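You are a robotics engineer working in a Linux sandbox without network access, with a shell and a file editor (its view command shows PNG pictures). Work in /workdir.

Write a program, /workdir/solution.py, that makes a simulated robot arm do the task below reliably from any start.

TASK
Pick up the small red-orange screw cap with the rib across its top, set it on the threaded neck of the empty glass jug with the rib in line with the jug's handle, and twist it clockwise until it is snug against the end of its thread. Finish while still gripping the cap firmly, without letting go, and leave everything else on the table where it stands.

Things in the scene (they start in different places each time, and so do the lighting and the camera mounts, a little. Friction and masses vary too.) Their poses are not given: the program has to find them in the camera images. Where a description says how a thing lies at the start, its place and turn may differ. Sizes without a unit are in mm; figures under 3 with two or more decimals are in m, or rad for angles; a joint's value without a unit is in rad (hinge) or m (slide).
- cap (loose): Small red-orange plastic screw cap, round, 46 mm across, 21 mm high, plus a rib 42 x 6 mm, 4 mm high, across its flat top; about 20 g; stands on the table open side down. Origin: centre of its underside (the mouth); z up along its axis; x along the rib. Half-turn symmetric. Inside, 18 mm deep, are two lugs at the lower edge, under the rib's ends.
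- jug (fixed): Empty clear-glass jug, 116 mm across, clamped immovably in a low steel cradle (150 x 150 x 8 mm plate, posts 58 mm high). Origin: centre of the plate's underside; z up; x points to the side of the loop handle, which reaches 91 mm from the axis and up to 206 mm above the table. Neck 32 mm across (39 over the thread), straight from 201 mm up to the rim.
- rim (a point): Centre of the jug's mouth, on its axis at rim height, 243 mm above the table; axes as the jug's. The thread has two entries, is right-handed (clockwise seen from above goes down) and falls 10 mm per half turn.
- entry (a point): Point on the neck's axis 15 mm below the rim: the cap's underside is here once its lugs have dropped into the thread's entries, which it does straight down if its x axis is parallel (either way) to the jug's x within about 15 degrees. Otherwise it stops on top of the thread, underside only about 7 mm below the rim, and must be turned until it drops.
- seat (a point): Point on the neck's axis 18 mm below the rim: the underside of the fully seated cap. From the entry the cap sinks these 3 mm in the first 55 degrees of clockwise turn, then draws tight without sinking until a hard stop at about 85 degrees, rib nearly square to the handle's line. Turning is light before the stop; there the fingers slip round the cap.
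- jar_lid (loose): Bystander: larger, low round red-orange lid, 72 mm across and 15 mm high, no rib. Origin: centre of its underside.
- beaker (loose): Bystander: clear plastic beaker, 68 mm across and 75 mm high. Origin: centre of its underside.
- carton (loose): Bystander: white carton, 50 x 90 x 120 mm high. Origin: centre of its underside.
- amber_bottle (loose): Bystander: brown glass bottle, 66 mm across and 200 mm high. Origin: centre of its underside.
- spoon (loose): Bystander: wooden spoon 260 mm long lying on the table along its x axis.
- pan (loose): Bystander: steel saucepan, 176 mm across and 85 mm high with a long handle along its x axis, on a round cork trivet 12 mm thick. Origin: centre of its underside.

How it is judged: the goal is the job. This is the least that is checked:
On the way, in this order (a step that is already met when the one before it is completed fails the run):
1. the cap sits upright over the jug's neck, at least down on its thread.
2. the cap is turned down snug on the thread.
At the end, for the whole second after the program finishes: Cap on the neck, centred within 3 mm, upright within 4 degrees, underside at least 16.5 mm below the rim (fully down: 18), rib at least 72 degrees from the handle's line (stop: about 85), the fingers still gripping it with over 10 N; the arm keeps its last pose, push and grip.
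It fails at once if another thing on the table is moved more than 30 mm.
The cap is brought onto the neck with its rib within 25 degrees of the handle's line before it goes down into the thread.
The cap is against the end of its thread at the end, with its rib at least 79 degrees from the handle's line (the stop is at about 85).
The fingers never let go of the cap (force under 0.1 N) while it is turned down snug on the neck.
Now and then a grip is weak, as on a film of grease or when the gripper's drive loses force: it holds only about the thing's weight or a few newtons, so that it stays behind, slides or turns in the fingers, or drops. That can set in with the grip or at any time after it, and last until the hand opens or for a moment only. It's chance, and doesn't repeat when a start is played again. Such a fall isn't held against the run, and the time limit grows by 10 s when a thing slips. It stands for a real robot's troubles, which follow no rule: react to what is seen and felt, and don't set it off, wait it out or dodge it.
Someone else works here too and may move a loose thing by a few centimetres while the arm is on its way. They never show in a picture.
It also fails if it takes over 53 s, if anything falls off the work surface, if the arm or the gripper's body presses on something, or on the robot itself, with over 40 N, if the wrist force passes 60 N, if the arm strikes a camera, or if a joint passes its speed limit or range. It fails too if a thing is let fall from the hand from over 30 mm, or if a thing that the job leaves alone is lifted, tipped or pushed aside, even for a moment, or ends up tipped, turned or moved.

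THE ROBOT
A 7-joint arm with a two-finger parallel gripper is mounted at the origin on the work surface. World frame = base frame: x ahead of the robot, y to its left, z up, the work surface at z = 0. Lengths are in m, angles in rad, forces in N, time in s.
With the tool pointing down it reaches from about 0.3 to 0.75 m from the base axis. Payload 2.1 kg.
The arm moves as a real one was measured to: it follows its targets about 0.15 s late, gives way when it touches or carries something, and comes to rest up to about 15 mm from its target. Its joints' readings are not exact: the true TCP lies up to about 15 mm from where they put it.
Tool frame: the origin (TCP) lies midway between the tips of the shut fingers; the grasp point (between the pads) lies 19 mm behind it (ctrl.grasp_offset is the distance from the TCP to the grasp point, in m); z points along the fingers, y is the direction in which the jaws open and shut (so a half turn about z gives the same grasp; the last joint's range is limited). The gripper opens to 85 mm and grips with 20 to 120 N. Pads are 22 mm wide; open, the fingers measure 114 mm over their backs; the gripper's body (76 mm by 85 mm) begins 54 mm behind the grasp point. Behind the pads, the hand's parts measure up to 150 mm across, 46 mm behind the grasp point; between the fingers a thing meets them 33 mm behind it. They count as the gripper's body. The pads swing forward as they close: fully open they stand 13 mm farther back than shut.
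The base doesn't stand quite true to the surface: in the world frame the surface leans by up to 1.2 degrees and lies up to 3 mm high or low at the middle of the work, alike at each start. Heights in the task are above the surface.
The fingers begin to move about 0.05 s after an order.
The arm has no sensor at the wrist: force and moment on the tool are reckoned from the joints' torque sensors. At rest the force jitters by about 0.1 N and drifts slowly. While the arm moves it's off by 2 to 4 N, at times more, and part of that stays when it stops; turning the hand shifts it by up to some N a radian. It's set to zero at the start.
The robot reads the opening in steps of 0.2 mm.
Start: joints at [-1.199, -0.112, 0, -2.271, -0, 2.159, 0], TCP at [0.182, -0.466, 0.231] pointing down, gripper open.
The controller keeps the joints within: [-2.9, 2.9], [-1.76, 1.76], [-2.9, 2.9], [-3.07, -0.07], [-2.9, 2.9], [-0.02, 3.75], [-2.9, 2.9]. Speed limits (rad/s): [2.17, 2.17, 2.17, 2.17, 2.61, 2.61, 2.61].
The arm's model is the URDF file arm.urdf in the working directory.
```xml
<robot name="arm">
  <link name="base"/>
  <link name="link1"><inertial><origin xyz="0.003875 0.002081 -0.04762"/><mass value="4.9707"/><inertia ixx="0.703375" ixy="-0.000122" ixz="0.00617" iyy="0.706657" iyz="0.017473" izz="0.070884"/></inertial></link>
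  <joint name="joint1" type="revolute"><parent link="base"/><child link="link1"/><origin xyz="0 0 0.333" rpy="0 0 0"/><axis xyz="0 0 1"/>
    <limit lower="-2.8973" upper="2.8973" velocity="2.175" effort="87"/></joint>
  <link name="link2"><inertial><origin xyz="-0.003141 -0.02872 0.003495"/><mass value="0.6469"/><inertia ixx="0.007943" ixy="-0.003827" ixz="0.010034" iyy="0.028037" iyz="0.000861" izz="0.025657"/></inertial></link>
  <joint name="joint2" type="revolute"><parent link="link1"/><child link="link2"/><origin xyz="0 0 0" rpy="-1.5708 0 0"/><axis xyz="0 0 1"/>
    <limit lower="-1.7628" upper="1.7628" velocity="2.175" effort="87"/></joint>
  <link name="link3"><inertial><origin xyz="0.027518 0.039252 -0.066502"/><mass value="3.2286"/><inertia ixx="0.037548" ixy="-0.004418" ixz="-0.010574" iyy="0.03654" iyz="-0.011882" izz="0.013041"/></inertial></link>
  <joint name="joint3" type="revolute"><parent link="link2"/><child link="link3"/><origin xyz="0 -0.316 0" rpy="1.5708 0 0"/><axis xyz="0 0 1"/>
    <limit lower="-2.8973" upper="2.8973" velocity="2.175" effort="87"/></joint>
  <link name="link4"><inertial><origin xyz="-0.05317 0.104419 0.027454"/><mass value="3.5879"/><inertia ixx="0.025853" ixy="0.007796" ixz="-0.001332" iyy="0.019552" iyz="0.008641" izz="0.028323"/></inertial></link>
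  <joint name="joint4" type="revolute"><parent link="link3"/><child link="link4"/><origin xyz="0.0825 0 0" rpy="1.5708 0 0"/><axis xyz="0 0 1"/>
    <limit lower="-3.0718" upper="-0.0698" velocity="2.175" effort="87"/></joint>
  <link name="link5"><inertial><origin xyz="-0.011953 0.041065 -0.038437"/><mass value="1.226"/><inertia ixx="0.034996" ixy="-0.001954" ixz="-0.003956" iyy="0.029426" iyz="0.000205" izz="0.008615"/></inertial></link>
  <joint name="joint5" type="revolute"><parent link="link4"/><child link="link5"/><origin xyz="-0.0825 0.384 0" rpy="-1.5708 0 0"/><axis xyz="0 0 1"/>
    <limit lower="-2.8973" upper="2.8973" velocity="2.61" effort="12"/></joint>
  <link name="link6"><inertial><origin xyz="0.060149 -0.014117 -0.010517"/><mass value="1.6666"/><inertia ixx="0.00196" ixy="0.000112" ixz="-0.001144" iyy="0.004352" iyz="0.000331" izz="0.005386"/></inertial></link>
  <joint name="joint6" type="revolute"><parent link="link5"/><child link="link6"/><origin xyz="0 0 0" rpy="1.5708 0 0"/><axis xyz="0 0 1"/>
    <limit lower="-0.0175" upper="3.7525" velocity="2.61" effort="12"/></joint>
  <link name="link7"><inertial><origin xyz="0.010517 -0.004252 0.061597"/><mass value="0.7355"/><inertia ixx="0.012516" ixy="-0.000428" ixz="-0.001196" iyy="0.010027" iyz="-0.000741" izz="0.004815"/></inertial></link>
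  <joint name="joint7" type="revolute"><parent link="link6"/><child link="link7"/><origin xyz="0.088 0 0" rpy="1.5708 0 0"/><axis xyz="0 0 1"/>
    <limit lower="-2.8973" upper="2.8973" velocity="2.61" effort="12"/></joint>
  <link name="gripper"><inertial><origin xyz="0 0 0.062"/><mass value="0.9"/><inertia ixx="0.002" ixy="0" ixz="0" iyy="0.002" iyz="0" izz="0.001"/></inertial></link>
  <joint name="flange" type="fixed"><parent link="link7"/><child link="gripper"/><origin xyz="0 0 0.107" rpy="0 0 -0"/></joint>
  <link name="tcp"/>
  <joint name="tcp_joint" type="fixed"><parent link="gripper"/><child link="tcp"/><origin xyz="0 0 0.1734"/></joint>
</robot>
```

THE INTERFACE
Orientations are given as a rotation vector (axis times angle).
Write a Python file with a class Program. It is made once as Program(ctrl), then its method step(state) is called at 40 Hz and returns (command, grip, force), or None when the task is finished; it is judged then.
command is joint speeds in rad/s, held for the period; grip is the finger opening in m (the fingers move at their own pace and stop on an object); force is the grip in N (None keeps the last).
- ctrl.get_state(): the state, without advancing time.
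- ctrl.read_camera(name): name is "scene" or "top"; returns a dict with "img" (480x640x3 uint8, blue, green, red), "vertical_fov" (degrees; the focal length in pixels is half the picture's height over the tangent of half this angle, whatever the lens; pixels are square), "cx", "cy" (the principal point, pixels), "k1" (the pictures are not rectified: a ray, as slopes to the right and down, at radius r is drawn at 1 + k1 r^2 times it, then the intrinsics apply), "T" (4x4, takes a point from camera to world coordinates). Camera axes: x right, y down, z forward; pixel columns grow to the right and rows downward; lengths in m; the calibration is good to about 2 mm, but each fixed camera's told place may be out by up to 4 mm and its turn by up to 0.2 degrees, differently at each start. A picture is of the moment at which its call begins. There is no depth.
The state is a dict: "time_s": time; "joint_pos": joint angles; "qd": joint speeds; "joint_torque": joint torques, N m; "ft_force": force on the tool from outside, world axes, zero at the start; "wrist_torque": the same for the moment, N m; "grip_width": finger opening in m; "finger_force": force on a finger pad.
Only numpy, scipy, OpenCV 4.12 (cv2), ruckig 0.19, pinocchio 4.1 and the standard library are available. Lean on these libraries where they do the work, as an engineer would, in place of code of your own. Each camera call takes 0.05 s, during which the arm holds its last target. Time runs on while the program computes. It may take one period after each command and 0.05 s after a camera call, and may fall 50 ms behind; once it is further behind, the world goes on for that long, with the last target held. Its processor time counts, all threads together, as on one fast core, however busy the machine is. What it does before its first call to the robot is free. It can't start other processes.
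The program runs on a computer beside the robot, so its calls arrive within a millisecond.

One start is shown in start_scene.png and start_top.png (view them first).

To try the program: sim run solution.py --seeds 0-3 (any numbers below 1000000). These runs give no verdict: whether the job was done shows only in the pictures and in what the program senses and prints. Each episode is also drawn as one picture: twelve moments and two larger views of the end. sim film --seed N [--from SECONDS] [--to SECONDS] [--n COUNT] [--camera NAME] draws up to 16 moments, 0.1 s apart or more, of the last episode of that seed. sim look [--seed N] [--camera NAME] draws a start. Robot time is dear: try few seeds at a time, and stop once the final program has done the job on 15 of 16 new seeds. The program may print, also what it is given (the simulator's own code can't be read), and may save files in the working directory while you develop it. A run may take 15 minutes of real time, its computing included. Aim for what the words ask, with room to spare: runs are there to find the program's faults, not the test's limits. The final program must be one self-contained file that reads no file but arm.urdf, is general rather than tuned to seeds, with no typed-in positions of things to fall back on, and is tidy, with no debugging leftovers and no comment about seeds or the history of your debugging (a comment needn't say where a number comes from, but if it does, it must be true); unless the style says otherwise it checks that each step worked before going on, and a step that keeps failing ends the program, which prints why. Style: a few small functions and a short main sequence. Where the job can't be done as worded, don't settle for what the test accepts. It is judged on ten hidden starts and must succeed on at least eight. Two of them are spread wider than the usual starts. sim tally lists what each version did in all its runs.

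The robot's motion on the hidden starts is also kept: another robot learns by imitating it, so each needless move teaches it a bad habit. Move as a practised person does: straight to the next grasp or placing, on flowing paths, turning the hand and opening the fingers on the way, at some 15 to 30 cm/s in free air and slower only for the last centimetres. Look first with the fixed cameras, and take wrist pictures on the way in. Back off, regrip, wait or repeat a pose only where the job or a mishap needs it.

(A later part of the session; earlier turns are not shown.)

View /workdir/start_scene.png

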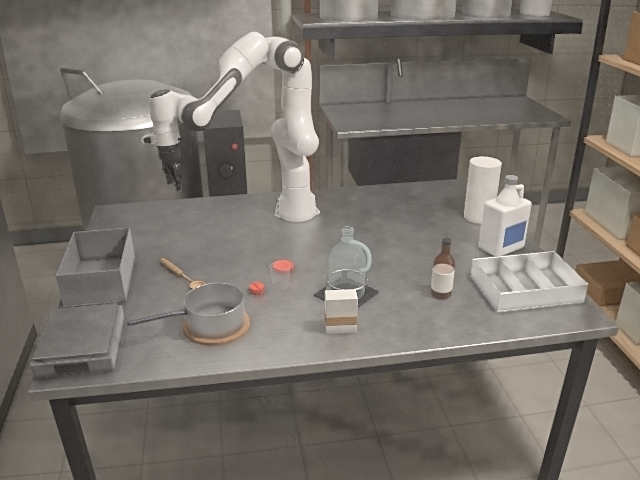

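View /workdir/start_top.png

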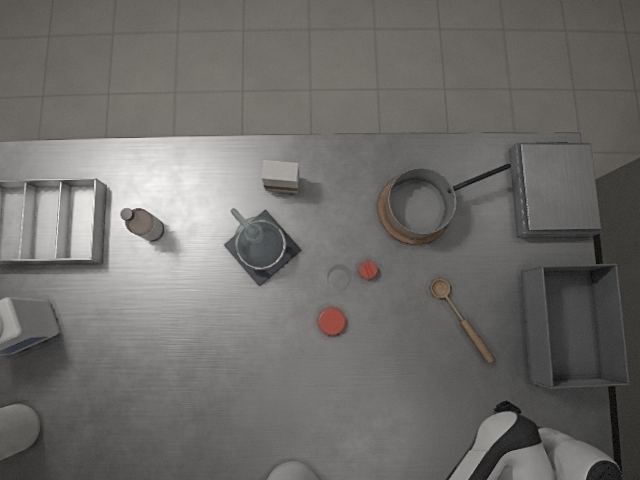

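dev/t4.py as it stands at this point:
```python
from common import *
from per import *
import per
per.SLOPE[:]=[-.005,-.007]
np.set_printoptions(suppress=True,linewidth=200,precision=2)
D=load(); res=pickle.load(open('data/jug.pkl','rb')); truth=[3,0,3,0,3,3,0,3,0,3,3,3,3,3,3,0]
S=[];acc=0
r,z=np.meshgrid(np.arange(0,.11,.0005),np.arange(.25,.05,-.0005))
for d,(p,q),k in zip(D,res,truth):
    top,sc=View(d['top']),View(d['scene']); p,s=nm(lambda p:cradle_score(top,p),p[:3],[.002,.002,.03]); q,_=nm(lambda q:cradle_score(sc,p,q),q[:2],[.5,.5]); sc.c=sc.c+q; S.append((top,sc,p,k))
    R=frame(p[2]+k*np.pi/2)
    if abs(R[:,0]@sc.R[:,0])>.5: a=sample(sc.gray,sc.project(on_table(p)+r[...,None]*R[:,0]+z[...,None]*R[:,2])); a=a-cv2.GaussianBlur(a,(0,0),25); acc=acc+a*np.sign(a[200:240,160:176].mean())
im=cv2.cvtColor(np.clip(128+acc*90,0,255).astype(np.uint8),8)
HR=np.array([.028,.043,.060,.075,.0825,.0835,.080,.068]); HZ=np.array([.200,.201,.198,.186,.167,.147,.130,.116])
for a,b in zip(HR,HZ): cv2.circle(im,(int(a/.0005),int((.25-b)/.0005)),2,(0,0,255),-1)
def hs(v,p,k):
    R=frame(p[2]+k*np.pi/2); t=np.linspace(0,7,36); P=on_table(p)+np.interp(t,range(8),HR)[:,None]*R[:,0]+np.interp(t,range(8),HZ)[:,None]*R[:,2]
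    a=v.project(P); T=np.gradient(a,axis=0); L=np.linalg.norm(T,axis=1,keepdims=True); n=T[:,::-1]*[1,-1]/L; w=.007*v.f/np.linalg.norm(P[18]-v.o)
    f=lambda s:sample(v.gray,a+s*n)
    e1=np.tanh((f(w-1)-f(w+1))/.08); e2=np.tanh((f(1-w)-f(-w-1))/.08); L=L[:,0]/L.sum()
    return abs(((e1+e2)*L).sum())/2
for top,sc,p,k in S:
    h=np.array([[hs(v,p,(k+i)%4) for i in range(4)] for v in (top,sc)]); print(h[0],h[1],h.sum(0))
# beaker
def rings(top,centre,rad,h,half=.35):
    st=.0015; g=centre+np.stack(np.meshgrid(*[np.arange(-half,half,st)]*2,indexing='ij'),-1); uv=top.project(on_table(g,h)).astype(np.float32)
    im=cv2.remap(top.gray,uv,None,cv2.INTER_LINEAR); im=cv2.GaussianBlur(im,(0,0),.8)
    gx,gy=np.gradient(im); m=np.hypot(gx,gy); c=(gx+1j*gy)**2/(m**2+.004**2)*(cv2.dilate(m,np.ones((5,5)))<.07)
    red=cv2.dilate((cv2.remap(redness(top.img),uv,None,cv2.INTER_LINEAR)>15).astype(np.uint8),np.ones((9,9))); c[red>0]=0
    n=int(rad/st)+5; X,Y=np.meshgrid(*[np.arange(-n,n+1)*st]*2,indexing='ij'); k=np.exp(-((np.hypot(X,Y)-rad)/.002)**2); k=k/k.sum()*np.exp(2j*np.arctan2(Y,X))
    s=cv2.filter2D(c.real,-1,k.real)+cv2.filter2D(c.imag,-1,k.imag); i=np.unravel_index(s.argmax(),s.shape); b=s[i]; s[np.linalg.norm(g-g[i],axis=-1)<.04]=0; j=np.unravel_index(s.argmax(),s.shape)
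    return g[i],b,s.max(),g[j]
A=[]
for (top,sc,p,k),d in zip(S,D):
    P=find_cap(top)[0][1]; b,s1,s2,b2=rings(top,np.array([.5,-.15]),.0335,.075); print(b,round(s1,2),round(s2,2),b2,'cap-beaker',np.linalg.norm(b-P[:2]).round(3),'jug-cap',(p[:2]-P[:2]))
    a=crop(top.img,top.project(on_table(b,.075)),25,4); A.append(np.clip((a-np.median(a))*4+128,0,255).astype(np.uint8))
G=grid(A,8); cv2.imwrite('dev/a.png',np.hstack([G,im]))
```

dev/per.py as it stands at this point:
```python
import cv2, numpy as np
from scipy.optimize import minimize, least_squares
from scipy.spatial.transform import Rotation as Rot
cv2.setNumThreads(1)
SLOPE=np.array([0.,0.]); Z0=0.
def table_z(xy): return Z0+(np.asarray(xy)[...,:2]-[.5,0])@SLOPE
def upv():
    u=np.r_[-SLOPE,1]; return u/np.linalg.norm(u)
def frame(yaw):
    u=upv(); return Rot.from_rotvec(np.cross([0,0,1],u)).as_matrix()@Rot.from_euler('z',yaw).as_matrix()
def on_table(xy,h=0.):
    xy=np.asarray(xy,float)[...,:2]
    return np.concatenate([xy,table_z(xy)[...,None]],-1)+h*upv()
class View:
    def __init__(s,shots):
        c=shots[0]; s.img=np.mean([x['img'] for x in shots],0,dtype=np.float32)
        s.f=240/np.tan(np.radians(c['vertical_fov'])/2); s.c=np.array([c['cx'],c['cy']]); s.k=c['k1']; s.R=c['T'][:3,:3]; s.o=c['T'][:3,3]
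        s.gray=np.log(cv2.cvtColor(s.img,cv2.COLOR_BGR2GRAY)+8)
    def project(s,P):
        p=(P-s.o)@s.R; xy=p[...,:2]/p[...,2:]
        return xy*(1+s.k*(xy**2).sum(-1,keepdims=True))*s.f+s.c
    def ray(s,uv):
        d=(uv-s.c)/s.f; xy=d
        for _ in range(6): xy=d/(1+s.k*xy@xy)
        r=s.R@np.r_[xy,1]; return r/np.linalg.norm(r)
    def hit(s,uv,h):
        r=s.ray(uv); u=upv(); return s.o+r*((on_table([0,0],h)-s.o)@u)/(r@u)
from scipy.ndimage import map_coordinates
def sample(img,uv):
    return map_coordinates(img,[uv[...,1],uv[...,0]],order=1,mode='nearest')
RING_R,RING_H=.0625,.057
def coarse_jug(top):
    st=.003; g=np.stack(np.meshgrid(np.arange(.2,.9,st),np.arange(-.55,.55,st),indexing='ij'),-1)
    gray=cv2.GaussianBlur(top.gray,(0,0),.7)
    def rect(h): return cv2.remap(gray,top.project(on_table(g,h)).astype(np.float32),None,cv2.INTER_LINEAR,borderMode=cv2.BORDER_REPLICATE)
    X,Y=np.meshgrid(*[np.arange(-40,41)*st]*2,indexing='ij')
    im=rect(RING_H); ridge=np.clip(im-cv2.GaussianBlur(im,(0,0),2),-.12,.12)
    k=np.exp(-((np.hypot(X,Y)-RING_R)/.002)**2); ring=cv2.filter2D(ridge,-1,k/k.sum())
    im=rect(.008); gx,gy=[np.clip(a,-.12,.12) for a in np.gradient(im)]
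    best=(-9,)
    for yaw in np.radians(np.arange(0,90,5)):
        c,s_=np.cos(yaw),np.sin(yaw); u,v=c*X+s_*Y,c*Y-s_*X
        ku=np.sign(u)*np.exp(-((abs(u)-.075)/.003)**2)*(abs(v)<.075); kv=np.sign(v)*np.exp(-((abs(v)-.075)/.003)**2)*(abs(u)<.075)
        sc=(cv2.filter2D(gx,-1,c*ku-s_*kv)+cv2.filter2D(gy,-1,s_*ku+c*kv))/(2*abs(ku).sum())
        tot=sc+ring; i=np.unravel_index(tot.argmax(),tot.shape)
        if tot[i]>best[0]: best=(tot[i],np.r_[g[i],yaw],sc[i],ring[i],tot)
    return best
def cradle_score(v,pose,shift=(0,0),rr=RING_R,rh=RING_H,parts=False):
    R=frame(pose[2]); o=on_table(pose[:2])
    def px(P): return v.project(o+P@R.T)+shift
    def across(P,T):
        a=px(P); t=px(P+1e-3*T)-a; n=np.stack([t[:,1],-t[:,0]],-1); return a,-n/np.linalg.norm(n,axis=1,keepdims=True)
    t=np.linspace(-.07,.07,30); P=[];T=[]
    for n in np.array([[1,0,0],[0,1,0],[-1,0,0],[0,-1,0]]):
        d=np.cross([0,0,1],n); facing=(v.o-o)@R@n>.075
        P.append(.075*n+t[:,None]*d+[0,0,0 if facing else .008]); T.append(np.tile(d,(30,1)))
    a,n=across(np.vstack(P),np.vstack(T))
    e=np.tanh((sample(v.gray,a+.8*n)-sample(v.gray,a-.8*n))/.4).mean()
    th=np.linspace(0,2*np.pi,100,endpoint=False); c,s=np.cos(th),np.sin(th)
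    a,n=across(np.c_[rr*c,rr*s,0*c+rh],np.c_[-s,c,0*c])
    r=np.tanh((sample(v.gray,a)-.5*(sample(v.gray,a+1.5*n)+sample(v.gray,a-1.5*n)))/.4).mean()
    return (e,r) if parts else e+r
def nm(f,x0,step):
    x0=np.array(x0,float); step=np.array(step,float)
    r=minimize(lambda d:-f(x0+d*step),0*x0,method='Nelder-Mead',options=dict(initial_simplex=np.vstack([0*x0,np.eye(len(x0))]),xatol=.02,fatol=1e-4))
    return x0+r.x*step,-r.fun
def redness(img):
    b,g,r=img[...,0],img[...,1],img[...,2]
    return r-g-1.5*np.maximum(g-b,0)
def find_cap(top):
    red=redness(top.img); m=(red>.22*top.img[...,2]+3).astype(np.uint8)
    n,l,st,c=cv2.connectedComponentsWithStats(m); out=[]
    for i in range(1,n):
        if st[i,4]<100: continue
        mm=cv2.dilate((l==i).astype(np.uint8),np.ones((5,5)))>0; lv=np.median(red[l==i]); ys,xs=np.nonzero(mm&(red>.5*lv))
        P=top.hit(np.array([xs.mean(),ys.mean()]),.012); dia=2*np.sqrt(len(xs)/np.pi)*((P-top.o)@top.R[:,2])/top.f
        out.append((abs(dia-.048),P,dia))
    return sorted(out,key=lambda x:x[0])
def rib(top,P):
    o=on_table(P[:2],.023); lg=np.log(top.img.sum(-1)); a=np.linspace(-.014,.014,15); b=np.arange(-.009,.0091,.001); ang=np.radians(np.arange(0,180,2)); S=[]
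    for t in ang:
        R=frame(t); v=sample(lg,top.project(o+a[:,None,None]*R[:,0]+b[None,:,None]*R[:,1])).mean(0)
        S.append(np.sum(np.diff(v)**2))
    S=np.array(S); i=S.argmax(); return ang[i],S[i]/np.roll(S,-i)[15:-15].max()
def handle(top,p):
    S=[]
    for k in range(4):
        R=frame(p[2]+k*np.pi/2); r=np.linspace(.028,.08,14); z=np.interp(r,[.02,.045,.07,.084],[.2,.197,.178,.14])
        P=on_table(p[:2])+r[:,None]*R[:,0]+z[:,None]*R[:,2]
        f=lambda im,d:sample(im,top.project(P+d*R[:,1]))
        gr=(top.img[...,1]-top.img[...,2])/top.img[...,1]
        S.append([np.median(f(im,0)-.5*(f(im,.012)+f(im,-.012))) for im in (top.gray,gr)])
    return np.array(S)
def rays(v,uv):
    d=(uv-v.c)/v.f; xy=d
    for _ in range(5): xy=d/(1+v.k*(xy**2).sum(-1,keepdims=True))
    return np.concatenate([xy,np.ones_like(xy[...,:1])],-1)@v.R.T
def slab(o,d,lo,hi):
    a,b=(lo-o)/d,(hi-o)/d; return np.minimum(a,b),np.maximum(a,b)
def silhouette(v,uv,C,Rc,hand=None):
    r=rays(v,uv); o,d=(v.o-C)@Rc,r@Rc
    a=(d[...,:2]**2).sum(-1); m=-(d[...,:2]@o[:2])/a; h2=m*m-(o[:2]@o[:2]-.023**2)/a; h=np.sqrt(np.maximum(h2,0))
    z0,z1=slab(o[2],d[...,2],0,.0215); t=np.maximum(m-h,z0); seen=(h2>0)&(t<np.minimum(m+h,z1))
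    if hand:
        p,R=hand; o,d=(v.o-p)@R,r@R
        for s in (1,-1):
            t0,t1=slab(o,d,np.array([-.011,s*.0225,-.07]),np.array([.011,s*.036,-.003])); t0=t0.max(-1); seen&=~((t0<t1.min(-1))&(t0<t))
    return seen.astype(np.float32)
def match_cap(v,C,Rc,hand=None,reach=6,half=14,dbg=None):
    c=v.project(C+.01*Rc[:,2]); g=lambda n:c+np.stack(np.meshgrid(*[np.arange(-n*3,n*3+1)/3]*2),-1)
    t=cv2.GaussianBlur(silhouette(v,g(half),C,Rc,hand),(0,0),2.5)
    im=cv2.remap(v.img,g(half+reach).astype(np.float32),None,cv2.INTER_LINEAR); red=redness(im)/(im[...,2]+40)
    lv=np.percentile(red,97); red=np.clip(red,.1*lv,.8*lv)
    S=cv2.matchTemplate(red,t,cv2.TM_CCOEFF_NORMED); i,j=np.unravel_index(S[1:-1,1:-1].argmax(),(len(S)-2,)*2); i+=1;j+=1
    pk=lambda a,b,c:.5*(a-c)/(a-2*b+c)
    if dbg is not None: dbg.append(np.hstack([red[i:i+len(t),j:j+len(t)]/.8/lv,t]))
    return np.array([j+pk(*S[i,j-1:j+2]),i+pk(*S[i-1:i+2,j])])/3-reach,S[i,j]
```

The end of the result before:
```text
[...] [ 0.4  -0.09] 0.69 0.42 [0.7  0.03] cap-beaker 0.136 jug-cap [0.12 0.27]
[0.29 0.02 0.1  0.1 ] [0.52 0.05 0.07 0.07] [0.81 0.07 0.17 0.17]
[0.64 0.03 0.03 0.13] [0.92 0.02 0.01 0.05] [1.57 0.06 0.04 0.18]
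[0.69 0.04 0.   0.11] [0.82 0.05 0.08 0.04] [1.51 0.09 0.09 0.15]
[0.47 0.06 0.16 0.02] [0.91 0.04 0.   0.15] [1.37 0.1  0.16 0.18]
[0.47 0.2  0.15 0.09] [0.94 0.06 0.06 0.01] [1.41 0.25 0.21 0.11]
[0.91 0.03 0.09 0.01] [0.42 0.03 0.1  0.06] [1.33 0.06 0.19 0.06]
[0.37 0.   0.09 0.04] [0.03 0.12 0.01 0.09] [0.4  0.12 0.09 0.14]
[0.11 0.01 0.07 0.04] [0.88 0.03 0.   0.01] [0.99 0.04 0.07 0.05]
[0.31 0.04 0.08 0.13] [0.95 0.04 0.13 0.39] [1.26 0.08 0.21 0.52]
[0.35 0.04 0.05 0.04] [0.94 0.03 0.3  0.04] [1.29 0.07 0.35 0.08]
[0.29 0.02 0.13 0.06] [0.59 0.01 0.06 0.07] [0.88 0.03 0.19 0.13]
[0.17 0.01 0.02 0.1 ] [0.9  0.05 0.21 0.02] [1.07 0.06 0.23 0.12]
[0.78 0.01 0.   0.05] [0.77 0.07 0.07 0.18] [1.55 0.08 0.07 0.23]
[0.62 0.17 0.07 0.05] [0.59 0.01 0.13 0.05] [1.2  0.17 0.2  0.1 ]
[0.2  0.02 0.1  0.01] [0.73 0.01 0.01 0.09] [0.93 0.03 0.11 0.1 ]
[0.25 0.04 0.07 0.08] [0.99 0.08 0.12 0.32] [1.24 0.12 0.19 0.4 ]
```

```bash
cd /workdir; python3 - <<'E'
s=open('dev/t4.py').read().split('# beaker')[0]
s=s.replace("    return abs(((e1+e2)*L).sum())/2","""    gy,gx=np.gradient(cv2.GaussianBlur(v.gray,(0,0),.6)); c=(gx+1j*gy)**2/(gx**2+gy**2+.008**2); nn=(n[:,0]-1j*n[:,1])**2
    co=sum(((sample(c,a+s*w*n)*nn).real*L).sum() for s in (-1.2,-.8,.8,1.2))/4
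    ti=(v.img[...,1]-v.img[...,2])/(v.img[...,1]+10); g=lambda s:sample(ti,a+s*n); tt=(np.tanh((g(0)-.5*(g(2*w)+g(-2*w)))/.02)*L).sum()
    return abs(((e1+e2)*L).sum())/2,co,tt""").replace("print(h[0],h[1],h.sum(0))","print(*h.sum(0).T)")
open('dev/t5.py','w').write(s)
E
python3 dev/t5.py
```

```text
[1.18 0.07 0.21 0.15] [ 1.15 -0.23 -0.34 -0.34] [ 1.12 -0.1   0.01  0.02]
[1.62 0.07 0.06 0.15] [ 1.41 -0.34 -0.05  0.33] [ 1.4   0.02 -0.03  0.12]
[1.6  0.13 0.11 0.08] [ 1.39 -0.52 -0.59 -0.6 ] [ 1.33 -0.31 -0.13 -0.16]
[1.35 0.06 0.21 0.16] [ 1.28 -0.01 -0.19 -0.11] [ 1.61 -0.09 -0.05 -0.46]
[1.57 0.25 0.2  0.13] [ 1.43  0.07 -0.34 -0.34] [0.94 0.02 0.09 0.  ]
[1.46 0.05 0.17 0.07] [ 1.22 -0.07 -0.37 -0.23] [ 1.59 -0.15  0.1   0.04]
[0.18 0.16 0.11 0.14] [ 0.86 -0.21 -0.12 -0.2 ] [ 0.44  0.01 -0.   -0.  ]
[1.09 0.04 0.05 0.05] [ 1.24 -0.15 -0.28 -0.33] [ 1.15 -0.06  0.23  0.02]
[1.39 0.11 0.19 0.5 ] [ 1.5  -0.4  -0.26  0.07] [ 0.92  0.    0.06 -0.23]
[1.51 0.1  0.34 0.04] [ 1.31 -0.08 -0.37 -0.22] [1.84 0.08 0.67 0.06]
[1.1  0.02 0.14 0.12] [ 1.18 -0.19 -0.3  -0.3 ] [ 1.09 -0.05  0.03  0.01]
[1.15 0.06 0.3  0.12] [ 1.31 -0.22 -0.19 -0.41] [ 1.11 -0.01  0.27 -0.03]
[1.59 0.09 0.07 0.21] [ 1.44 -0.62 -0.22 -0.34] [ 1.13 -0.19  0.02  0.06]
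[1.47 0.18 0.22 0.09] [ 1.35 -0.   -0.35 -0.21] [0.86 0.02 0.06 0.08]
[1.17 0.01 0.09 0.08] [ 1.28 -0.2  -0.39 -0.18] [ 1.   -0.08 -0.01 -0.01]
[1.43 0.15 0.17 0.45] [ 1.62 -0.64 -0.45 -0.12] [ 1.65 -0.05 -0.07 -0.18]
```

```bash
cd /workdir; cat > solution.py <<'E'
"""Pick up the ribbed cap, set it on the jug's neck and screw it snug.

The arm, whose joint readings are corrected by a fixed calibration, serves as the ruler:
sightings of its wrist and of the held cap correct the two cameras at every start.
"""
from collections import deque

import cv2
import numpy as np
import pinocchio as pin
import ruckig
from scipy.ndimage import map_coordinates
from scipy.optimize import minimize

cv2.setNumThreads(1)
DT = 0.025

# Calibration of the cell, fitted to table touches and camera sightings of the arm.
JOINT_BIAS = np.array([0, 2.45, 9.04, -3.85, 10.6, -1.2, 0]) * 1e-3
JOINT_FLEX = np.array([0, 5.5e-5, 0, 0, 0, 0, 0])       # rad per N m
TABLE_UP = np.array([0.0048, 0.0070, 1.0])              # the surface's normal
TABLE_AT_BASE = 0.0026
DISC_CENTRE, DISC_RADIUS, DISC_LEAN = np.array([-0.0003, 0.0008, -0.353]), 0.0339, 0.218

# Model of the arm's impedance servo, for the feed-forward.
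K_JOINT, D_JOINT = np.diag([40., 30, 50, 25, 35, 25, 10]), np.diag([4., 6, 5, 5, 3, 2, 1])
K_FLANGE, D_FLANGE = np.diag([750.] * 3 + [15.] * 3), np.diag([37.] * 3 + [2.] * 3)
JOINT_FRICTION = np.array([0.7, 0.9, 0.6, 0.7, 0.6, 0.7, 0.42])

# Shapes of the things.
CAP_RADIUS, CAP_HEIGHT = 0.023, 0.021
PLATE_HALF, PLATE_HEIGHT, RING_RADIUS, RING_HEIGHT = 0.075, 0.008, 0.0625, 0.057
HANDLE = np.array([[28, 200], [43, 201], [60, 198], [75, 186], [82.5, 167], [83.5, 147],
                   [80, 130], [68, 116]]) * 1e-3        # its centre line: radius, height
RIM, ENTRY, SEAT = 0.243, 0.015, 0.018                  # rim's height, depths below it
STOP_ANGLE = np.radians(85)
BEAKER_RADIUS, BEAKER_HEIGHT = 0.034, 0.075

OPENING, GRIP = 0.070, 60.0
HOVER, GRASP_HEIGHT = 0.125, 0.001
FLIP = np.diag([1., -1, -1])
CIRCLE = np.linspace(0, 2 * np.pi, 72, endpoint=False)


class Failure(Exception):
    """A step that cannot be completed."""


# ---------------------------------------------------------------- geometry

def on_table(xy, height=0.0):
    """The point `height` above the surface point under xy."""
    xy = np.asarray(xy)[..., :2]
    z = TABLE_AT_BASE - xy @ TABLE_UP[:2]
    return np.concatenate([xy, z[..., None]], -1) + height * TABLE_UP


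def height_of(point):
    return point @ TABLE_UP - TABLE_AT_BASE


def upright(yaw):
    """The axes of a thing that stands on the surface."""
    return pin.exp3(np.cross([0, 0, 1], TABLE_UP)) @ pin.exp3(np.array([0, 0, yaw]))


def half_turn(angle):
    """The angle, wrapped to +-90 degrees."""
    return (angle + np.pi / 2) % np.pi - np.pi / 2


def grid(xs, ys):
    return np.stack(np.meshgrid(xs, ys, indexing="ij"), -1)


# ---------------------------------------------------------------- pictures

class View:
    """A picture and its camera, whose told pose is corrected by (shift, turn)."""

    def __init__(self, name, shot, correction):
        self.name, self.img = name, shot["img"].astype(np.float32)
        self.gray = np.log(cv2.cvtColor(self.img, cv2.COLOR_BGR2GRAY) + 8)
        blue, green, red = cv2.split(self.img)
        self.red = red - green - 1.5 * np.maximum(green - blue, 0)
        self.focal = len(self.img) / 2 / np.tan(np.radians(shot["vertical_fov"]) / 2)
        self.centre, self.k1 = np.array([shot["cx"], shot["cy"]]), shot["k1"]
        self.origin = shot["T"][:3, 3] + correction[:3]
        self.axes = pin.exp3(correction[3:]) @ shot["T"][:3, :3]

    def project(self, points):
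        p = (points - self.origin) @ self.axes
        xy = p[..., :2] / p[..., 2:]
        return xy * (1 + self.k1 * (xy ** 2).sum(-1, keepdims=True)) * self.focal + self.centre

    def rays(self, pixels):
        xy = drawn = (pixels - self.centre) / self.focal
        for _ in range(4):
            xy = drawn / (1 + self.k1 * (xy ** 2).sum(-1, keepdims=True))
        return np.concatenate([xy, np.ones_like(xy[..., :1])], -1) @ self.axes.T

    def curve(self, points):
        """A curve's pixels and their unit normals."""
        pixels = self.project(points)
        normals = np.gradient(pixels, axis=-2)[..., ::-1] * [-1, 1]
        return pixels, normals / np.linalg.norm(normals, axis=-1, keepdims=True)

    def plan(self, image, xy, height):
        """The image, resampled on a grid that lies `height` above the surface."""
        pixels = self.project(on_table(xy, height)).astype(np.float32)
        return cv2.remap(image, pixels, None, cv2.INTER_LINEAR, borderMode=cv2.BORDER_REPLICATE)


def sample(image, pixels):
    return map_coordinates(image, [pixels[..., 1], pixels[..., 0]], order=1, mode="nearest")


def edge_field(image, noise):
    """Edge directions as doubled angles, whatever their contrast, and the contrast."""
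    d0, d1 = np.gradient(cv2.GaussianBlur(image, (0, 0), 0.7))
    square = d0 ** 2 + d1 ** 2
    return (d0 + 1j * d1) ** 2 / (square + noise ** 2), np.sqrt(square)


def best_shift(score, reach):
    """The shift in pixels at which an outline fits best, coarse to fine, and its score."""
    best = np.zeros(2)
    for step, n in ((1, reach), (0.25, 3), (0.06, 3)):
        shifts = best + step * grid(*[np.arange(-n, n + 1)] * 2).reshape(-1, 2)
        scores = score(shifts[:, None])
        best = shifts[scores.argmax()]
    return best, scores.max()


def cradle_score(view, xy, yaw, shift=0.0):
    """How well the dark plate's outline and the bright ring on its posts fit."""
    origin, axes = on_table(xy), upright(yaw)
    sides = []
    for out in (axes[:, 0], axes[:, 1], -axes[:, 0], -axes[:, 1]):
        facing = (view.origin - origin) @ out > PLATE_HALF
        middle = origin + PLATE_HALF * out + (0 if facing else PLATE_HEIGHT) * TABLE_UP
        sides.append(middle + np.outer(np.linspace(-0.07, 0.07, 30), np.cross(TABLE_UP, out)))
    at, normal = (a.reshape(-1, 2) for a in view.curve(np.array(sides)))
    outside, inside = (sample(view.gray, at + shift + d * normal) for d in (0.8, -0.8))
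    ring = np.c_[np.cos(CIRCLE), np.sin(CIRCLE)] * RING_RADIUS @ axes.T[:2]
    at, normal = view.curve(on_table(xy, RING_HEIGHT) + ring)
    left, on, right = (sample(view.gray, at + shift + d * normal) for d in (-1.5, 0, 1.5))
    return (np.tanh((outside - inside) / 0.4).mean(-1)
            + np.tanh((on - (left + right) / 2) / 0.4).mean(-1))


def find_cradle(top):
    """The cradle's place and turn (up to a quarter turn), searched over the arm's reach."""
    step = 0.003
    xy = grid(np.arange(0.2, 0.85, step), np.arange(-0.55, 0.55, step))
    kx, ky = np.moveaxis(grid(*[np.arange(-38, 39) * step] * 2), -1, 0)
    gray = cv2.GaussianBlur(top.gray, (0, 0), 0.7)
    level = top.plan(gray, xy, RING_HEIGHT)
    ridges = np.clip(level - cv2.GaussianBlur(level, (0, 0), 2), -0.12, 0.12)
    ring = np.exp(-((np.hypot(kx, ky) - RING_RADIUS) / 0.002) ** 2)
    ring_fit = cv2.filter2D(ridges, -1, ring / ring.sum())
    gx, gy = np.clip(np.gradient(top.plan(gray, xy, PLATE_HEIGHT)), -0.12, 0.12)
    found = []
    for yaw in np.radians(np.arange(0, 90, 6)):
        c, s = np.cos(yaw), np.sin(yaw)
        u, v = c * kx + s * ky, c * ky - s * kx
        ku, kv = (np.sign(a) * np.exp(-((abs(a) - PLATE_HALF) / step) ** 2) * (abs(b) < PLATE_HALF)
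                  for a, b in ((u, v), (v, u)))
        edges = cv2.filter2D(gx, -1, c * ku - s * kv) + cv2.filter2D(gy, -1, s * ku + c * kv)
        fit = ring_fit + edges / (2 * abs(ku).sum())
        found.append((fit.max(), *xy.reshape(-1, 2)[fit.argmax()], yaw))
    start = np.array(max(found)[1:])
    simplex = start + np.vstack([np.zeros(3), np.diag([0.002, 0.002, 0.03])])
    best = minimize(lambda p: -cradle_score(top, p[:2], p[2]), start, method="Nelder-Mead",
                    options=dict(initial_simplex=simplex, xatol=2e-4, fatol=1e-3))
    if -best.fun < 0.5:
        raise Failure("the jug's cradle is not to be seen")
    return best.x[:2], best.x[2]


def handle_scores(view, xy, yaws):
    """For each turn of the jug, how well edges follow both sides of its handle."""
    field = edge_field(view.gray, 0.008)[0]
    line = cv2.resize(HANDLE, (2, 40))
    scores = []
    for yaw in yaws:
        points = on_table(xy) + line @ upright(yaw).T[[0, 2]]
        at, normal = view.curve(points)
        half_width = 0.007 * view.focal / np.linalg.norm(points[20] - view.origin)
        edges = sum(sample(field, at + k * half_width * normal) for k in (-1.2, -0.8, 0.8, 1.2))
        along = (edges * (normal[:, 1] - 1j * normal[:, 0]) ** 2).real / 4
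        scores.append(np.average(along, weights=np.linalg.norm(np.gradient(at, axis=0), axis=1)))
    return np.array(scores)


def find_cap(top):
    """Roughly where a red blob of the cap's size lies on the table, or None."""
    mask = (top.red > 0.2 * top.img[..., 2] + 3).astype(np.uint8)
    count, labels, stats, centres = cv2.connectedComponentsWithStats(mask)
    found = []
    for i in range(1, count):
        if stats[i, cv2.CC_STAT_AREA] > 100:
            ray, red = top.rays(centres[i]), top.red[labels == i]
            depth = (CAP_HEIGHT / 2 - height_of(top.origin)) / (ray @ TABLE_UP)
            radius = np.sqrt((red > np.median(red) / 2).sum() / np.pi) * depth / top.focal
            found.append((abs(radius - CAP_RADIUS), *(top.origin + depth * ray)[:2]))
    return np.array(min(found)[1:]) if found and min(found)[0] < 0.006 else None


def find_rib(top, xy):
    """The rib's direction, and by what factor it beats every other direction."""
    patch = grid(np.linspace(-0.014, 0.014, 15), np.linspace(-0.009, 0.009, 19))
    yaws = np.radians(np.arange(0, 180, 2))
    points = on_table(xy, CAP_HEIGHT + 0.002) + np.array([patch @ upright(y).T[:2] for y in yaws])
    stripes = (np.diff(sample(top.gray, top.project(points)).mean(1)) ** 2).sum(1)
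    best = stripes.argmax()
    return yaws[best], stripes[best] / np.roll(stripes, -best)[15:-15].max()


def cap_silhouette(view, pixels, base, axes, hand):
    """Which pixels show the cap, past the fingertips of the hand (place, axes) if one holds it."""
    def slab(start, ray, low, high):
        a, b = (low - start) / ray, (high - start) / ray
        return np.minimum(a, b), np.maximum(a, b)

    rays = view.rays(pixels)
    start, ray = (view.origin - base) @ axes, rays @ axes
    flat = (ray[..., :2] ** 2).sum(-1)
    middle = -(ray[..., :2] @ start[:2]) / flat
    chord = np.sqrt(np.maximum(middle ** 2 - (start[:2] @ start[:2] - CAP_RADIUS ** 2) / flat, 0))
    enter, leave = slab(start[2], ray[..., 2], 0, CAP_HEIGHT)
    depth = np.maximum(middle - chord, enter)
    seen = depth < np.minimum(middle + chord, leave)
    for side in (1, -1) if hand else ():
        enter, leave = slab((view.origin - hand[0]) @ hand[1], rays @ hand[1],
                            np.array([-0.011, side * CAP_RADIUS, -0.07]),
                            np.array([0.011, side * 0.034, -0.003]))
        seen &= enter.max(-1) > np.minimum(leave.min(-1), depth)
    return seen.astype(np.float32)


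def match_cap(view, base, axes, hand=None, reach=6):
    """By how many pixels the cap is seen off its expected place, and how well it fits there."""
    zoom, half = 3, 13
    centre = view.project(base + CAP_HEIGHT / 2 * axes[:, 2])
    small, large = (centre + grid(*[np.arange(-n * zoom, n * zoom + 1) / zoom] * 2)
                    for n in (half, half + reach))
    shape = cv2.GaussianBlur(cap_silhouette(view, small, base, axes, hand), (0, 0), zoom)
    red = sample(view.red, large)
    red = np.clip(red, 0, max(0.7 * red.max(), 15))
    fit = cv2.matchTemplate(red, shape, cv2.TM_CCOEFF_NORMED)
    i, j = np.add(np.unravel_index(fit[1:-1, 1:-1].argmax(), (len(fit) - 2,) * 2), 1)
    fine = [(a - c) / min(2 * (a - 2 * b + c), -1e-6)
            for a, b, c in (fit[i - 1:i + 2, j], fit[i, j - 1:j + 2])]
    return (np.array([i, j]) + np.clip(fine, -1, 1)) / zoom - reach, fit[i, j]


def match_disc(top, place, axes):
    """The same for the dark disc on top of the wrist; also returns the disc's centre."""
    cos, sin = np.cos(CIRCLE), np.sin(CIRCLE)
    centre = place + axes @ DISC_CENTRE
    at, normal = top.curve(centre + DISC_RADIUS * np.c_[cos, -sin, DISC_LEAN * cos] @ axes.T)

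    def score(shift):
        outside, inside = (sample(top.gray, at + shift + d * normal) for d in (0.8, -0.8))
        return np.tanh((outside - inside) / 0.4).mean(-1)
    return (*best_shift(score, 9), centre)


def crowding(top, xy, yaws):
    """For each turn of the open hand, how much it would crowd the things around the cap."""
    step = 0.002
    near = grid(*[np.arange(-85, 86) * step] * 2)
    distance = np.linalg.norm(near, axis=-1)
    coloured = top.plan(top.img[..., 2] - top.img[..., 0], xy + near, 0.01) > 28

    field, contrast = edge_field(top.plan(top.gray, xy + near, BEAKER_HEIGHT), 0.005)
    field *= cv2.dilate(contrast, np.ones((5, 5))) < 0.08
    k = grid(*[np.arange(-21, 22) * step] * 2) @ [1, 1j]
    rim = np.exp(-((abs(k) - BEAKER_RADIUS) / step) ** 2 + 2j * np.angle(k))
    rims = (cv2.filter2D(field.real, -1, rim.real) + cv2.filter2D(field.imag, -1, rim.imag))
    rims *= (distance > 0.055) / abs(rim).sum()

    def closeness(points, half_width, half_length):
        """1 for a point within the hand's outline, fading outside it."""
        local = abs((points @ [1, 1j]) * np.exp(-1j * yaws)[:, None] * 1)
        local = (points @ [1, 1j]) * np.exp(-1j * yaws)[:, None]
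        gap = np.hypot(np.maximum(abs(local.real) - half_width, 0),
                       np.maximum(abs(local.imag) - half_length, 0))
        return gap

    def fade(gaps):
        return np.exp(-gaps.min(1, initial=1.0) / 0.012)

    low = near[coloured & (distance > 0.033)]
    tall = near[(contrast > 0.08) & (distance > 0.06)]
    beaker = near[rims > max(0.36, 0.85 * rims.max())]
    return (6 * fade(closeness(low, 0.012, 0.05)) + 3 * fade(closeness(tall, 0.02, 0.072))
            + 6 * fade(closeness(beaker, 0.02, 0.072) - BEAKER_RADIUS))


class Belief:
    """Kalman estimate of the cameras' errors, the jug's and cap's places and the cap in hand."""
    PARTS = dict(top=slice(0, 6), scene=slice(6, 12), jug=slice(12, 14), cap=slice(14, 16),
                 held=slice(16, 19))

    def __init__(self):
        self.mean = np.zeros(19)
        self.cov = np.diag(([0.0023] * 3 + [0.0018] * 3) * 2 + [0] * 7) ** 2

    def __getitem__(self, name):
        return self.mean[self.PARTS[name]].copy()

    def reset(self, name, value, spread):
        part = self.PARTS[name]
        self.mean[part] = value
        self.cov[part, :] = self.cov[:, part] = 0
        self.cov[part, part] = np.eye(len(value)) * np.square(spread)

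    def update(self, view, point, shift, noise, name=None, axes=None):
        """`point`, which moves with the part `name` along `axes`, was seen `shift` pixels off."""
        slope = (view.project(point + 1e-4 * np.eye(3)) - view.project(point)).T / 1e-4
        model = np.zeros((2, len(self.mean)))
        model[:, self.PARTS[view.name]] = slope @ np.c_[-np.eye(3), pin.skew(point - view.origin)]
        if name:
            model[:, self.PARTS[name]] = slope @ axes
        gain = self.cov @ model.T @ np.linalg.inv(model @ self.cov @ model.T + noise ** 2 * np.eye(2))
        self.mean += gain @ shift
        self.cov -= gain @ model @ self.cov


# ---------------------------------------------------------------- the arm

class Arm:
    """Leads the downward-pointing hand along jerk-limited paths in x, y, z and yaw."""
    USED = [0, 1, 3, 4, 5, 6]       # the third joint keeps the elbow upright

    def __init__(self, state):
        self.model = pin.buildModelFromUrdf("arm.urdf")
        self.data = self.model.createData()
        self.tcp, self.flange = self.model.getFrameId("tcp"), self.model.getFrameId("gripper")
        self.forces, self.torques = deque(maxlen=3), deque(maxlen=3)
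        self.sense(state)
        self.q_ref, self.q_sent = self.q.copy(), self.q.copy()
        self.v_ref, self.sliding, self.trim = np.zeros(7), np.zeros(7), np.zeros(6)
        self.delayed = deque([self.pose(self.q)] * 4, maxlen=4)
        self.lean = pin.log3(self.axes @ (upright(self.yaw) @ FLIP).T)
        self.yielding, self.arrived = False, True
        self.planner, self.path = ruckig.Ruckig(4, DT), ruckig.InputParameter(4)
        self.next = ruckig.OutputParameter(4)
        self.path.current_position = [*self.place, self.yaw]
        self.path.max_acceleration, self.path.max_jerk = [0.7, 0.7, 0.7, 4], [4, 4, 4, 20]
        self.path.per_dof_synchronization = (
            [ruckig.Synchronization.Time] * 2 + [ruckig.Synchronization.No, ruckig.Synchronization.Time])
        self.go(self.place, self.yaw)

    def pose(self, q):
        pin.framesForwardKinematics(self.model, self.data, q)
        frame = self.data.oMf[self.tcp]
        return frame.translation.copy(), frame.rotation.copy()

    def jacobian(self, q, frame):
        return pin.computeFrameJacobian(self.model, self.data, q, frame, pin.LOCAL_WORLD_ALIGNED)

    def error(self, q, place, axes):
        now_place, now_axes = self.pose(q)
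        return np.r_[place - now_place, pin.log3(axes @ now_axes.T)]

    def sense(self, state):
        self.q = state["joint_pos"] + JOINT_BIAS - JOINT_FLEX * state["joint_torque"]
        self.place, self.axes = self.pose(self.q)
        unwrapped = self.q[0] - self.q[6]
        self.yaw = unwrapped + half_turn(np.arctan2(self.axes[1, 0], self.axes[0, 0]) - unwrapped)
        self.width, self.squeeze = state["grip_width"], state["finger_force"]
        self.forces.append(state["ft_force"])
        self.torques.append(state["joint_torque"][6])
        self.force, self.torque = np.mean(self.forces, 0), np.mean(self.torques)

    @property
    def aim(self):
        """The point of the path that is being commanded."""
        return np.array(self.path.current_position[:3])

    @property
    def aim_yaw(self):
        return self.path.current_position[3]

    def to_go(self):
        """The level distance from that point to the path's end."""
        return np.linalg.norm(self.path.target_position[:2] - self.aim[:2])

    def go(self, place, yaw, speed=0.26, climb=0.2, turn=1.6):
        """Head for a new goal from the present motion; the height changes at its own pace."""
        way = abs(place - self.aim)[:2] + 0.003
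        self.path.target_position = [*place, yaw]
        self.path.max_velocity = [*(speed * way / np.linalg.norm(way)), climb, turn]
        self.arrived = False

    def command(self):
        """Joint speeds for the next period, offsetting the servo's damping, inertia and friction."""
        self.arrived = self.planner.update(self.path, self.next) == ruckig.Result.Finished
        self.next.pass_to_input(self.path)
        self.lean *= 0.9
        goal = self.aim, pin.exp3(self.lean) @ upright(self.aim_yaw) @ FLIP
        q, inverse = self.q_ref.copy(), np.zeros((7, 6))
        for _ in range(2):
            inverse[self.USED] = np.linalg.inv(self.jacobian(q, self.tcp)[:, self.USED])
            q += inverse @ self.error(q, *goal)
        v = (q - self.q_ref) / DT
        a = (v - self.v_ref) / DT
        self.q_ref, self.v_ref = q, v

        bound = np.repeat([0.003, 0.01], 3) * (not self.yielding)
        error = np.clip(self.error(self.q, *self.delayed[0]), -bound, bound)
        self.delayed.append(goal)
        self.trim += 3 * DT * error / (1 + (np.linalg.norm(self.path.current_velocity[:3]) / 0.08) ** 2)
        self.sliding += 0.4 * (np.tanh((v + 5 * inverse @ error) / 0.01) - self.sliding)

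        jac = self.jacobian(q, self.flange)
        inertia = pin.crba(self.model, self.data, q) + 0.1 * np.eye(7)
        torque = inertia @ a + (D_JOINT + jac.T @ D_FLANGE @ jac) @ v + JOINT_FRICTION * self.sliding
        target = q + inverse @ self.trim + np.linalg.solve(K_JOINT + jac.T @ K_FLANGE @ jac, torque)
        speeds = np.clip((target - self.q_sent) / DT, -2, 2)
        self.q_sent += speeds * DT
        return speeds


# ---------------------------------------------------------------- the job

class Program:
    """The steps are generators: each `yield` lets one control period pass."""

    def __init__(self, ctrl):
        self.ctrl, self.belief, self.opening = ctrl, Belief(), OPENING
        self.arm = Arm(ctrl.get_state())
        self.steps = self.main()

    def step(self, state):
        self.arm.sense(state)
        try:
            next(self.steps)
        except StopIteration:
            return None
        except Failure as failure:
            print("Stopped:", failure)
            return None
        return self.arm.command(), self.opening, GRIP

    def main(self):
        self.find_jug()
        self.sight_cap(self.look("top"))
        yield from self.pick()
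        yield from self.carry()
        yield from self.set_on()
        yield from self.twist()

    def until(self, done, seconds=6.0):
        """Let time pass until `done()`; tells whether that came about."""
        for _ in range(round(seconds / DT)):
            if done():
                return True
            yield
        return False

    def finish_move(self):
        yield from self.until(lambda: self.arm.arrived)

    def pause(self, seconds):
        yield from self.until(lambda: False, seconds)

    def look(self, name):
        self.arm.sense(self.ctrl.get_state())
        return View(name, self.ctrl.read_camera(name), self.belief[name])

    def find_jug(self):
        top = self.look("top")
        xy, yaw = find_cradle(top)
        self.belief.reset("jug", xy, 0.05)
        self.belief.update(top, on_table(xy, 0.03), np.zeros(2), 0.2, "jug", np.eye(3, 2))
        scene = self.look("scene")
        shift, score = best_shift(lambda s: cradle_score(scene, xy, yaw, s), 7)
        print("cradle", shift, score)
        if score > 0.4:
            self.belief.update(scene, on_table(xy, 0.03), shift, 0.3, "jug", np.eye(3, 2))
        scene.centre = scene.centre + shift
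        yaws = yaw + np.pi / 2 * np.arange(4)
        scores = handle_scores(top, xy, yaws) + handle_scores(scene, xy, yaws)
        print("handle", scores)
        if scores.max() < 0.3:
            raise Failure("the jug's handle is not to be seen")
        self.handle = yaws[scores.argmax()]

    def sight_wrist(self, top):
        shift, score, centre = match_disc(top, *self.arm.pose(np.r_[self.arm.q[:6], 0]))
        print("disc", shift, score)
        if score > 0.5:
            self.belief.update(top, centre, shift, 0.35)

    def sight_cap(self, top):
        """Note the cap's place and rib and choose the hand's turn; False if it is not in full view."""
        xy = find_cap(top)
        if xy is None:
            print("no cap")
            return False
        shift, score = match_cap(top, on_table(xy), upright(0), reach=3)
        rib, clearness = find_rib(top, xy)
        print("cap", xy, shift, score, np.degrees(rib), clearness)
        if score < 0.95 or clearness < 1.5:
            return False
        self.belief.reset("cap", xy, 0.05)
        self.belief.update(top, on_table(xy, CAP_HEIGHT / 2), shift, 0.2, "cap", np.eye(3, 2))

        picks = np.arctan2(xy[1], xy[0]) + np.radians(np.arange(-130, 131, 5))
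        sets = picks + half_turn(self.handle - rib)
        last_joint = np.arctan2(*self.belief["jug"][::-1]) - sets
        cost = (crowding(top, xy, picks) + 0.3 * abs(picks - self.arm.path.target_position[3])
                + 0.6 * np.sin(sets) ** 2 + 100 * ((last_joint > 0.7) | (last_joint < -2.3)))
        self.pick_yaw, self.set_yaw = picks[cost.argmin()], sets[cost.argmin()]
        print("yaws", self.pick_yaw, self.set_yaw, cost.min())
        return True

    def cap_in_hand(self):
        return self.arm.place + self.arm.axes @ self.belief["held"]

    def depth(self):
        return RIM - height_of(self.cap_in_hand())

    def on_neck(self, depth, yaw):
        """Where the hand is when the cap is on the neck's axis, `depth` below the rim."""
        return on_table(self.belief["jug"], RIM - depth) - upright(yaw) @ FLIP @ self.belief["held"]

    def pick(self):
        arm = self.arm
        def over_cap(height): return on_table(self.belief["cap"], height)
        sink = 0.26 * abs(arm.aim[2] - HOVER) / np.linalg.norm((over_cap(0) - arm.aim)[:2]) + 0.01
        arm.go(over_cap(HOVER), self.pick_yaw, climb=min(sink, 0.15))
        yield from self.until(lambda: arm.to_go() < 0.11)
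        top = self.look("top")
        self.sight_cap(top)
        arm.go(over_cap(HOVER), self.pick_yaw, climb=min(sink, 0.15))
        yield from self.until(lambda: arm.to_go() < 0.04)
        arm.go(over_cap(0.02), self.pick_yaw, climb=0.15)
        yield from self.until(lambda: arm.to_go() < 0.001)
        self.sight_wrist(self.look("top"))
        arm.go(over_cap(GRASP_HEIGHT), self.pick_yaw, climb=0.15)
        yield from self.until(lambda: height_of(arm.aim) < 0.05)
        print("scene cap", match_cap(self.look("scene"), over_cap(0), upright(0), reach=10))
        arm.go(over_cap(GRASP_HEIGHT), self.pick_yaw, climb=0.06)
        yield from self.finish_move()
        yield from self.pause(0.1)
        self.opening = 0.0
        yield from self.until(lambda: arm.squeeze > 0.8 * GRIP, 1.0)
        held = (over_cap(0) - arm.place) @ arm.axes * [1, 0, 1]
        print("held", held, arm.width, arm.squeeze)
        self.belief.reset("held", held, [0.0012, 0.0004, 0.0008])

    def carry(self):
        arm = self.arm
        above = self.on_neck(-0.03, self.set_yaw)
        arm.go(np.r_[arm.aim[:2], above[2]], arm.aim_yaw, climb=0.24)
        spare = np.linalg.norm((above - arm.aim)[:2]) - 0.06
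        yield from self.until(lambda: height_of(arm.aim) > max(0.07, RIM - spare))
        arm.go(above, self.set_yaw, speed=0.24, climb=0.2)
        yield from self.until(lambda: arm.to_go() < 0.03)
        self.sight_wrist(self.look("top"))
        arm.go(self.on_neck(-0.012, self.set_yaw), self.set_yaw, climb=0.05)
        yield from self.until(lambda: arm.to_go() < 0.001)
        scene = self.look("scene")
        base = self.cap_in_hand()
        shift, score = match_cap(scene, base, arm.axes @ FLIP, (arm.place, arm.axes))
        before = self.on_neck(0, self.set_yaw)
        self.belief.update(scene, base + CAP_HEIGHT / 2 * TABLE_UP, shift, 0.3, "held", arm.axes)
        print("in hand", shift, score, 1e3 * (self.on_neck(0, self.set_yaw) - before))

    def set_on(self):
        arm = self.arm
        arm.go(self.on_neck(ENTRY + 0.005, self.set_yaw), self.set_yaw, climb=0.025)
        yield from self.until(lambda: self.depth() > -0.004)
        free = arm.force[2]
        yield from self.until(lambda: self.depth() > -0.001 or arm.force[2] - free > 3, 1.0)
        arm.yielding = True
        yield from self.until(lambda: arm.arrived or arm.force[2] - free > 10)
        arm.go(arm.aim, self.set_yaw)
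        yield from self.pause(0.15)
        print("depth", self.depth(), arm.force[2] - free, 1e3 * (arm.place - self.on_neck(self.depth(), arm.yaw)))
        if self.depth() < 0.012:
            raise Failure("not in")

    def twist(self):
        arm = self.arm
        end = self.set_yaw - np.radians(105)
        arm.go(self.on_neck(SEAT + 0.004, self.set_yaw - STOP_ANGLE), end, turn=1.0)
        yield from self.finish_move()
        yield from self.pause(0.3)
E
cat > dev/run.py <<'E'
import sys,pickle,time,numpy as np
sys.path.insert(0,'/workdir'); sys.dont_write_bytecode=True
import solution as S
np.set_printoptions(suppress=True,precision=3,linewidth=200)
class Tap:
    def __init__(s,c): s.c=c; s.pics=[]
    def get_state(s): return s.c.get_state()
    def read_camera(s,n):
        st=s.c.get_state(); r=s.c.read_camera(n); s.pics.append((n,st,r)); return r
def stack(g):
    n=[]
    while g is not None and g.gi_frame is not None: n.append(g.gi_code.co_name); g=g.gi_yieldfrom
    return '.'.join(x for x in n if x not in('main','until','finish_move','pause'))
class Program(S.Program):
    def __init__(s,c): s.log=[]; super().__init__(Tap(c))
    def step(s,st):
        r=super().step(st); a=s.arm
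        s.log.append(dict(st,tag=stack(s.steps),p=a.place,yaw=a.yaw,aim=a.aim,aim_yaw=a.aim_yaw,depth=s.depth(),bel=s.belief.mean.copy(),cmd=None if r is None else r[0],set_yaw=getattr(s,'set_yaw',0)))
        if r is None:
            s.ctrl.read_camera('scene'); s.ctrl.read_camera('top'); n='/workdir/data/r_%d.pkl'%time.time_ns(); pickle.dump((s.log,s.ctrl.pics),open(n,'wb')); print(n[-23:])
        return r
E
cat > dev/show.py <<'E'
import sys,pickle,numpy as np
np.set_printoptions(suppress=True,precision=1,linewidth=200,floatmode='fixed')
log,pics=pickle.load(open('data/'+sys.argv[1],'rb')); t0=float(sys.argv[2]); k=int(sys.argv[3]); t1=float(sys.argv[4]) if len(sys.argv)>4 else 99
for l in log[::k]:
    if t1>=l['time_s']>=t0: print('%5.2f %-10s'%(l['time_s'],l['tag']),l['p']*1e3,(l['p']-l['aim'])*1e3,'d %.1f yaw %.1f %.1f'%(l['depth']*1e3,np.degrees(l['set_yaw']-l['yaw']),np.degrees(l['set_yaw']-l['aim_yaw'])),l['ft_force'],'t7 %.2f w %.1f f %.0f'%(l['joint_torque'][6],l['grip_width']*1e3,l['finger_force']))
E
sim run dev/run.py --seeds 0-3
```

```text
seed 0: ran (10.17 s, 0.2 s of it while the program computed)
  peaks (forces smoothed over 0.04 s; joint_speed as a share of its limit): {'wrist_N': 11.0, 'joint_speed': 0.58}
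  printed:
    /workdir/solution.py:106: RuntimeWarning: invalid value encountered in divide
      return pixels, normals / np.linalg.norm(normals, axis=-1, keepdims=True)
    cradle [ 0.62 -1.12] 0.8224381
    handle [nan nan nan nan]
    cap [ 0.417 -0.231] [-0.245  0.027] 0.97827625 164.0 16.777494
    yaws -1.2040650552984653 -0.12017168089193131 0.022145368397385064
    cap [ 0.417 -0.231] [-0.33   0.033] 0.9786553 162.0 9.868596
    yaws 0.2791990108560074 1.3979989703024276 1.2204559036192726
    disc [-0.44  0.56] 0.97926646
    scene cap (array([-0.092, -0.031]), np.float32(0.9596756))
    held [-0.001 -0.     0.001] 0.044352 61.208941005170345
    disc [-0.25 -0.94] 0.9803628
    in hand [-0.335 -1.161] 0.92867094 [ 0.966  0.452 -0.798]
    depth 0.00906941558716931 11.59996171632033 [ 0.62  -1.246 -0.011]
    Stopped: not in
    1799215780455760101.pkl
seed 1: ran (13.07 s, 0.14 s of it while the program computed)
  peaks (forces smoothed over 0.04 s; joint_speed as a share of its limit): {'wrist_N': 7.29, 'joint_speed': 0.55}
  printed:
    /workdir/solution.py:106: RuntimeWarning: invalid value encountered in divide
      return pixels, normals / np.linalg.norm(normals, axis=-1, keepdims=True)
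    cradle [-0.44  1.75] 1.3285651
    handle [nan nan nan nan]
    cap [ 0.484 -0.051] [-0.329  0.371] 0.974035 128.0 15.152967
    yaws 1.8153270317135386 0.31038847711718076 1.1491837427401228
    cap [ 0.484 -0.051] [-0.334  0.317] 0.9748619 130.0 20.310457
    yaws 1.9027333953910068 0.36288825575476236 0.9295156773617452
    disc [-1.44  0.44] 0.9536032
    scene cap (array([-1.09 , -0.123]), np.float32(0.97336316))
    held [ 0.    -0.     0.002] 0.043659 61.31375889061019
    disc [1.06 0.81] 0.9699026
    in hand [-0.609 -0.195] 0.9883416 [ 0.747  0.73  -0.074]
    depth 0.014603674742612899 4.763800455614887 [ 0.736 -0.532 -0.015]
    1799215786463185746.pkl
seed 2: ran (10.53 s, 0.21 s of it while the program computed)
  peaks (forces smoothed over 0.04 s; joint_speed as a share of its limit): {'wrist_N': 12.78, 'joint_speed': 0.59}; upsets: ['cap was moved 19 mm at 1.4 s']
  printed:
    /workdir/solution.py:106: RuntimeWarning: invalid value encountered in divide
      return pixels, normals / np.linalg.norm(normals, axis=-1, keepdims=True)
    cradle [ 0.62 -1.44] 0.9598576
    handle [nan nan nan nan]
    cap [ 0.476 -0.336] [-0.287 -0.059] 0.98533636 28.0 8.106177
    yaws -0.9631874454345688 -0.5234477756631124 3.4496743134643713
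    cap [ 0.492 -0.345] [-0.312 -0.184] 0.9863495 28.0 6.886964
    yaws 1.4834600497910575 1.923199719562514 6.695155327035658
    disc [-0.44 -0.19] 0.9854071
    scene cap (array([ 0.08 , -4.006]), np.float32(0.6666856))
    held [ 0.    -0.     0.001] 0.043659 60.81225126050413
    disc [ 0.06 -0.75] 0.93366325
    in hand [ 0.041 -1.341] 0.96751785 [ 1.041 -0.358 -0.913]
    depth 0.009032840766450584 10.92109765224736 [ 0.558 -0.583 -0.014]
    Stopped: not in
    1799215783309351088.pkl
seed 3: ran (13.06 s, 0.18 s of it while the program computed)
  peaks (forces smoothed over 0.04 s; joint_speed as a share of its limit): {'wrist_N': 8.48, 'joint_speed': 0.38}; upsets: ['cap was moved 25 mm at 1.8 s']
  printed:
    /workdir/solution.py:106: RuntimeWarning: invalid value encountered in divide
      return pixels, normals / np.linalg.norm(normals, axis=-1, keepdims=True)
    cradle [0.38 0.75] 1.0299858
    handle [nan nan nan nan]
    cap [ 0.617 -0.109] [-0.33  -0.223] 0.9722933 40.0 11.057678
    yaws 0.2614573351567686 -0.3042170397303827 0.5293400770424269
    cap [ 0.604 -0.088] [-0.414 -0.394] 0.9715655 40.0 9.934088
    yaws 0.379265150515385 -0.18640922437176632 0.19387888041685272
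    disc [ 0.69 -0.44] 0.9596319
    scene cap (array([ 0.356, -0.74 ]), np.float32(0.94942385))
    held [-0.    -0.     0.001] 0.043659 60.98734905011952
    disc [-0.88 -0.31] 0.96274906
    in hand [-0.46  -0.143] 0.9800349 [ 0.366  0.485 -0.068]
    depth 0.014777371028857289 6.29860701634773 [ 0.172  1.036 -0.022]
    1799215786425334507.pkl
seed 0 drawn, picture: /workdir/pics/film_28_0.png
seed 1 drawn, picture: /workdir/pics/film_28_1.png
seed 2 drawn, picture: /workdir/pics/film_28_2.png
seed 3 drawn, picture: /workdir/pics/film_28_3.png
4 run
```

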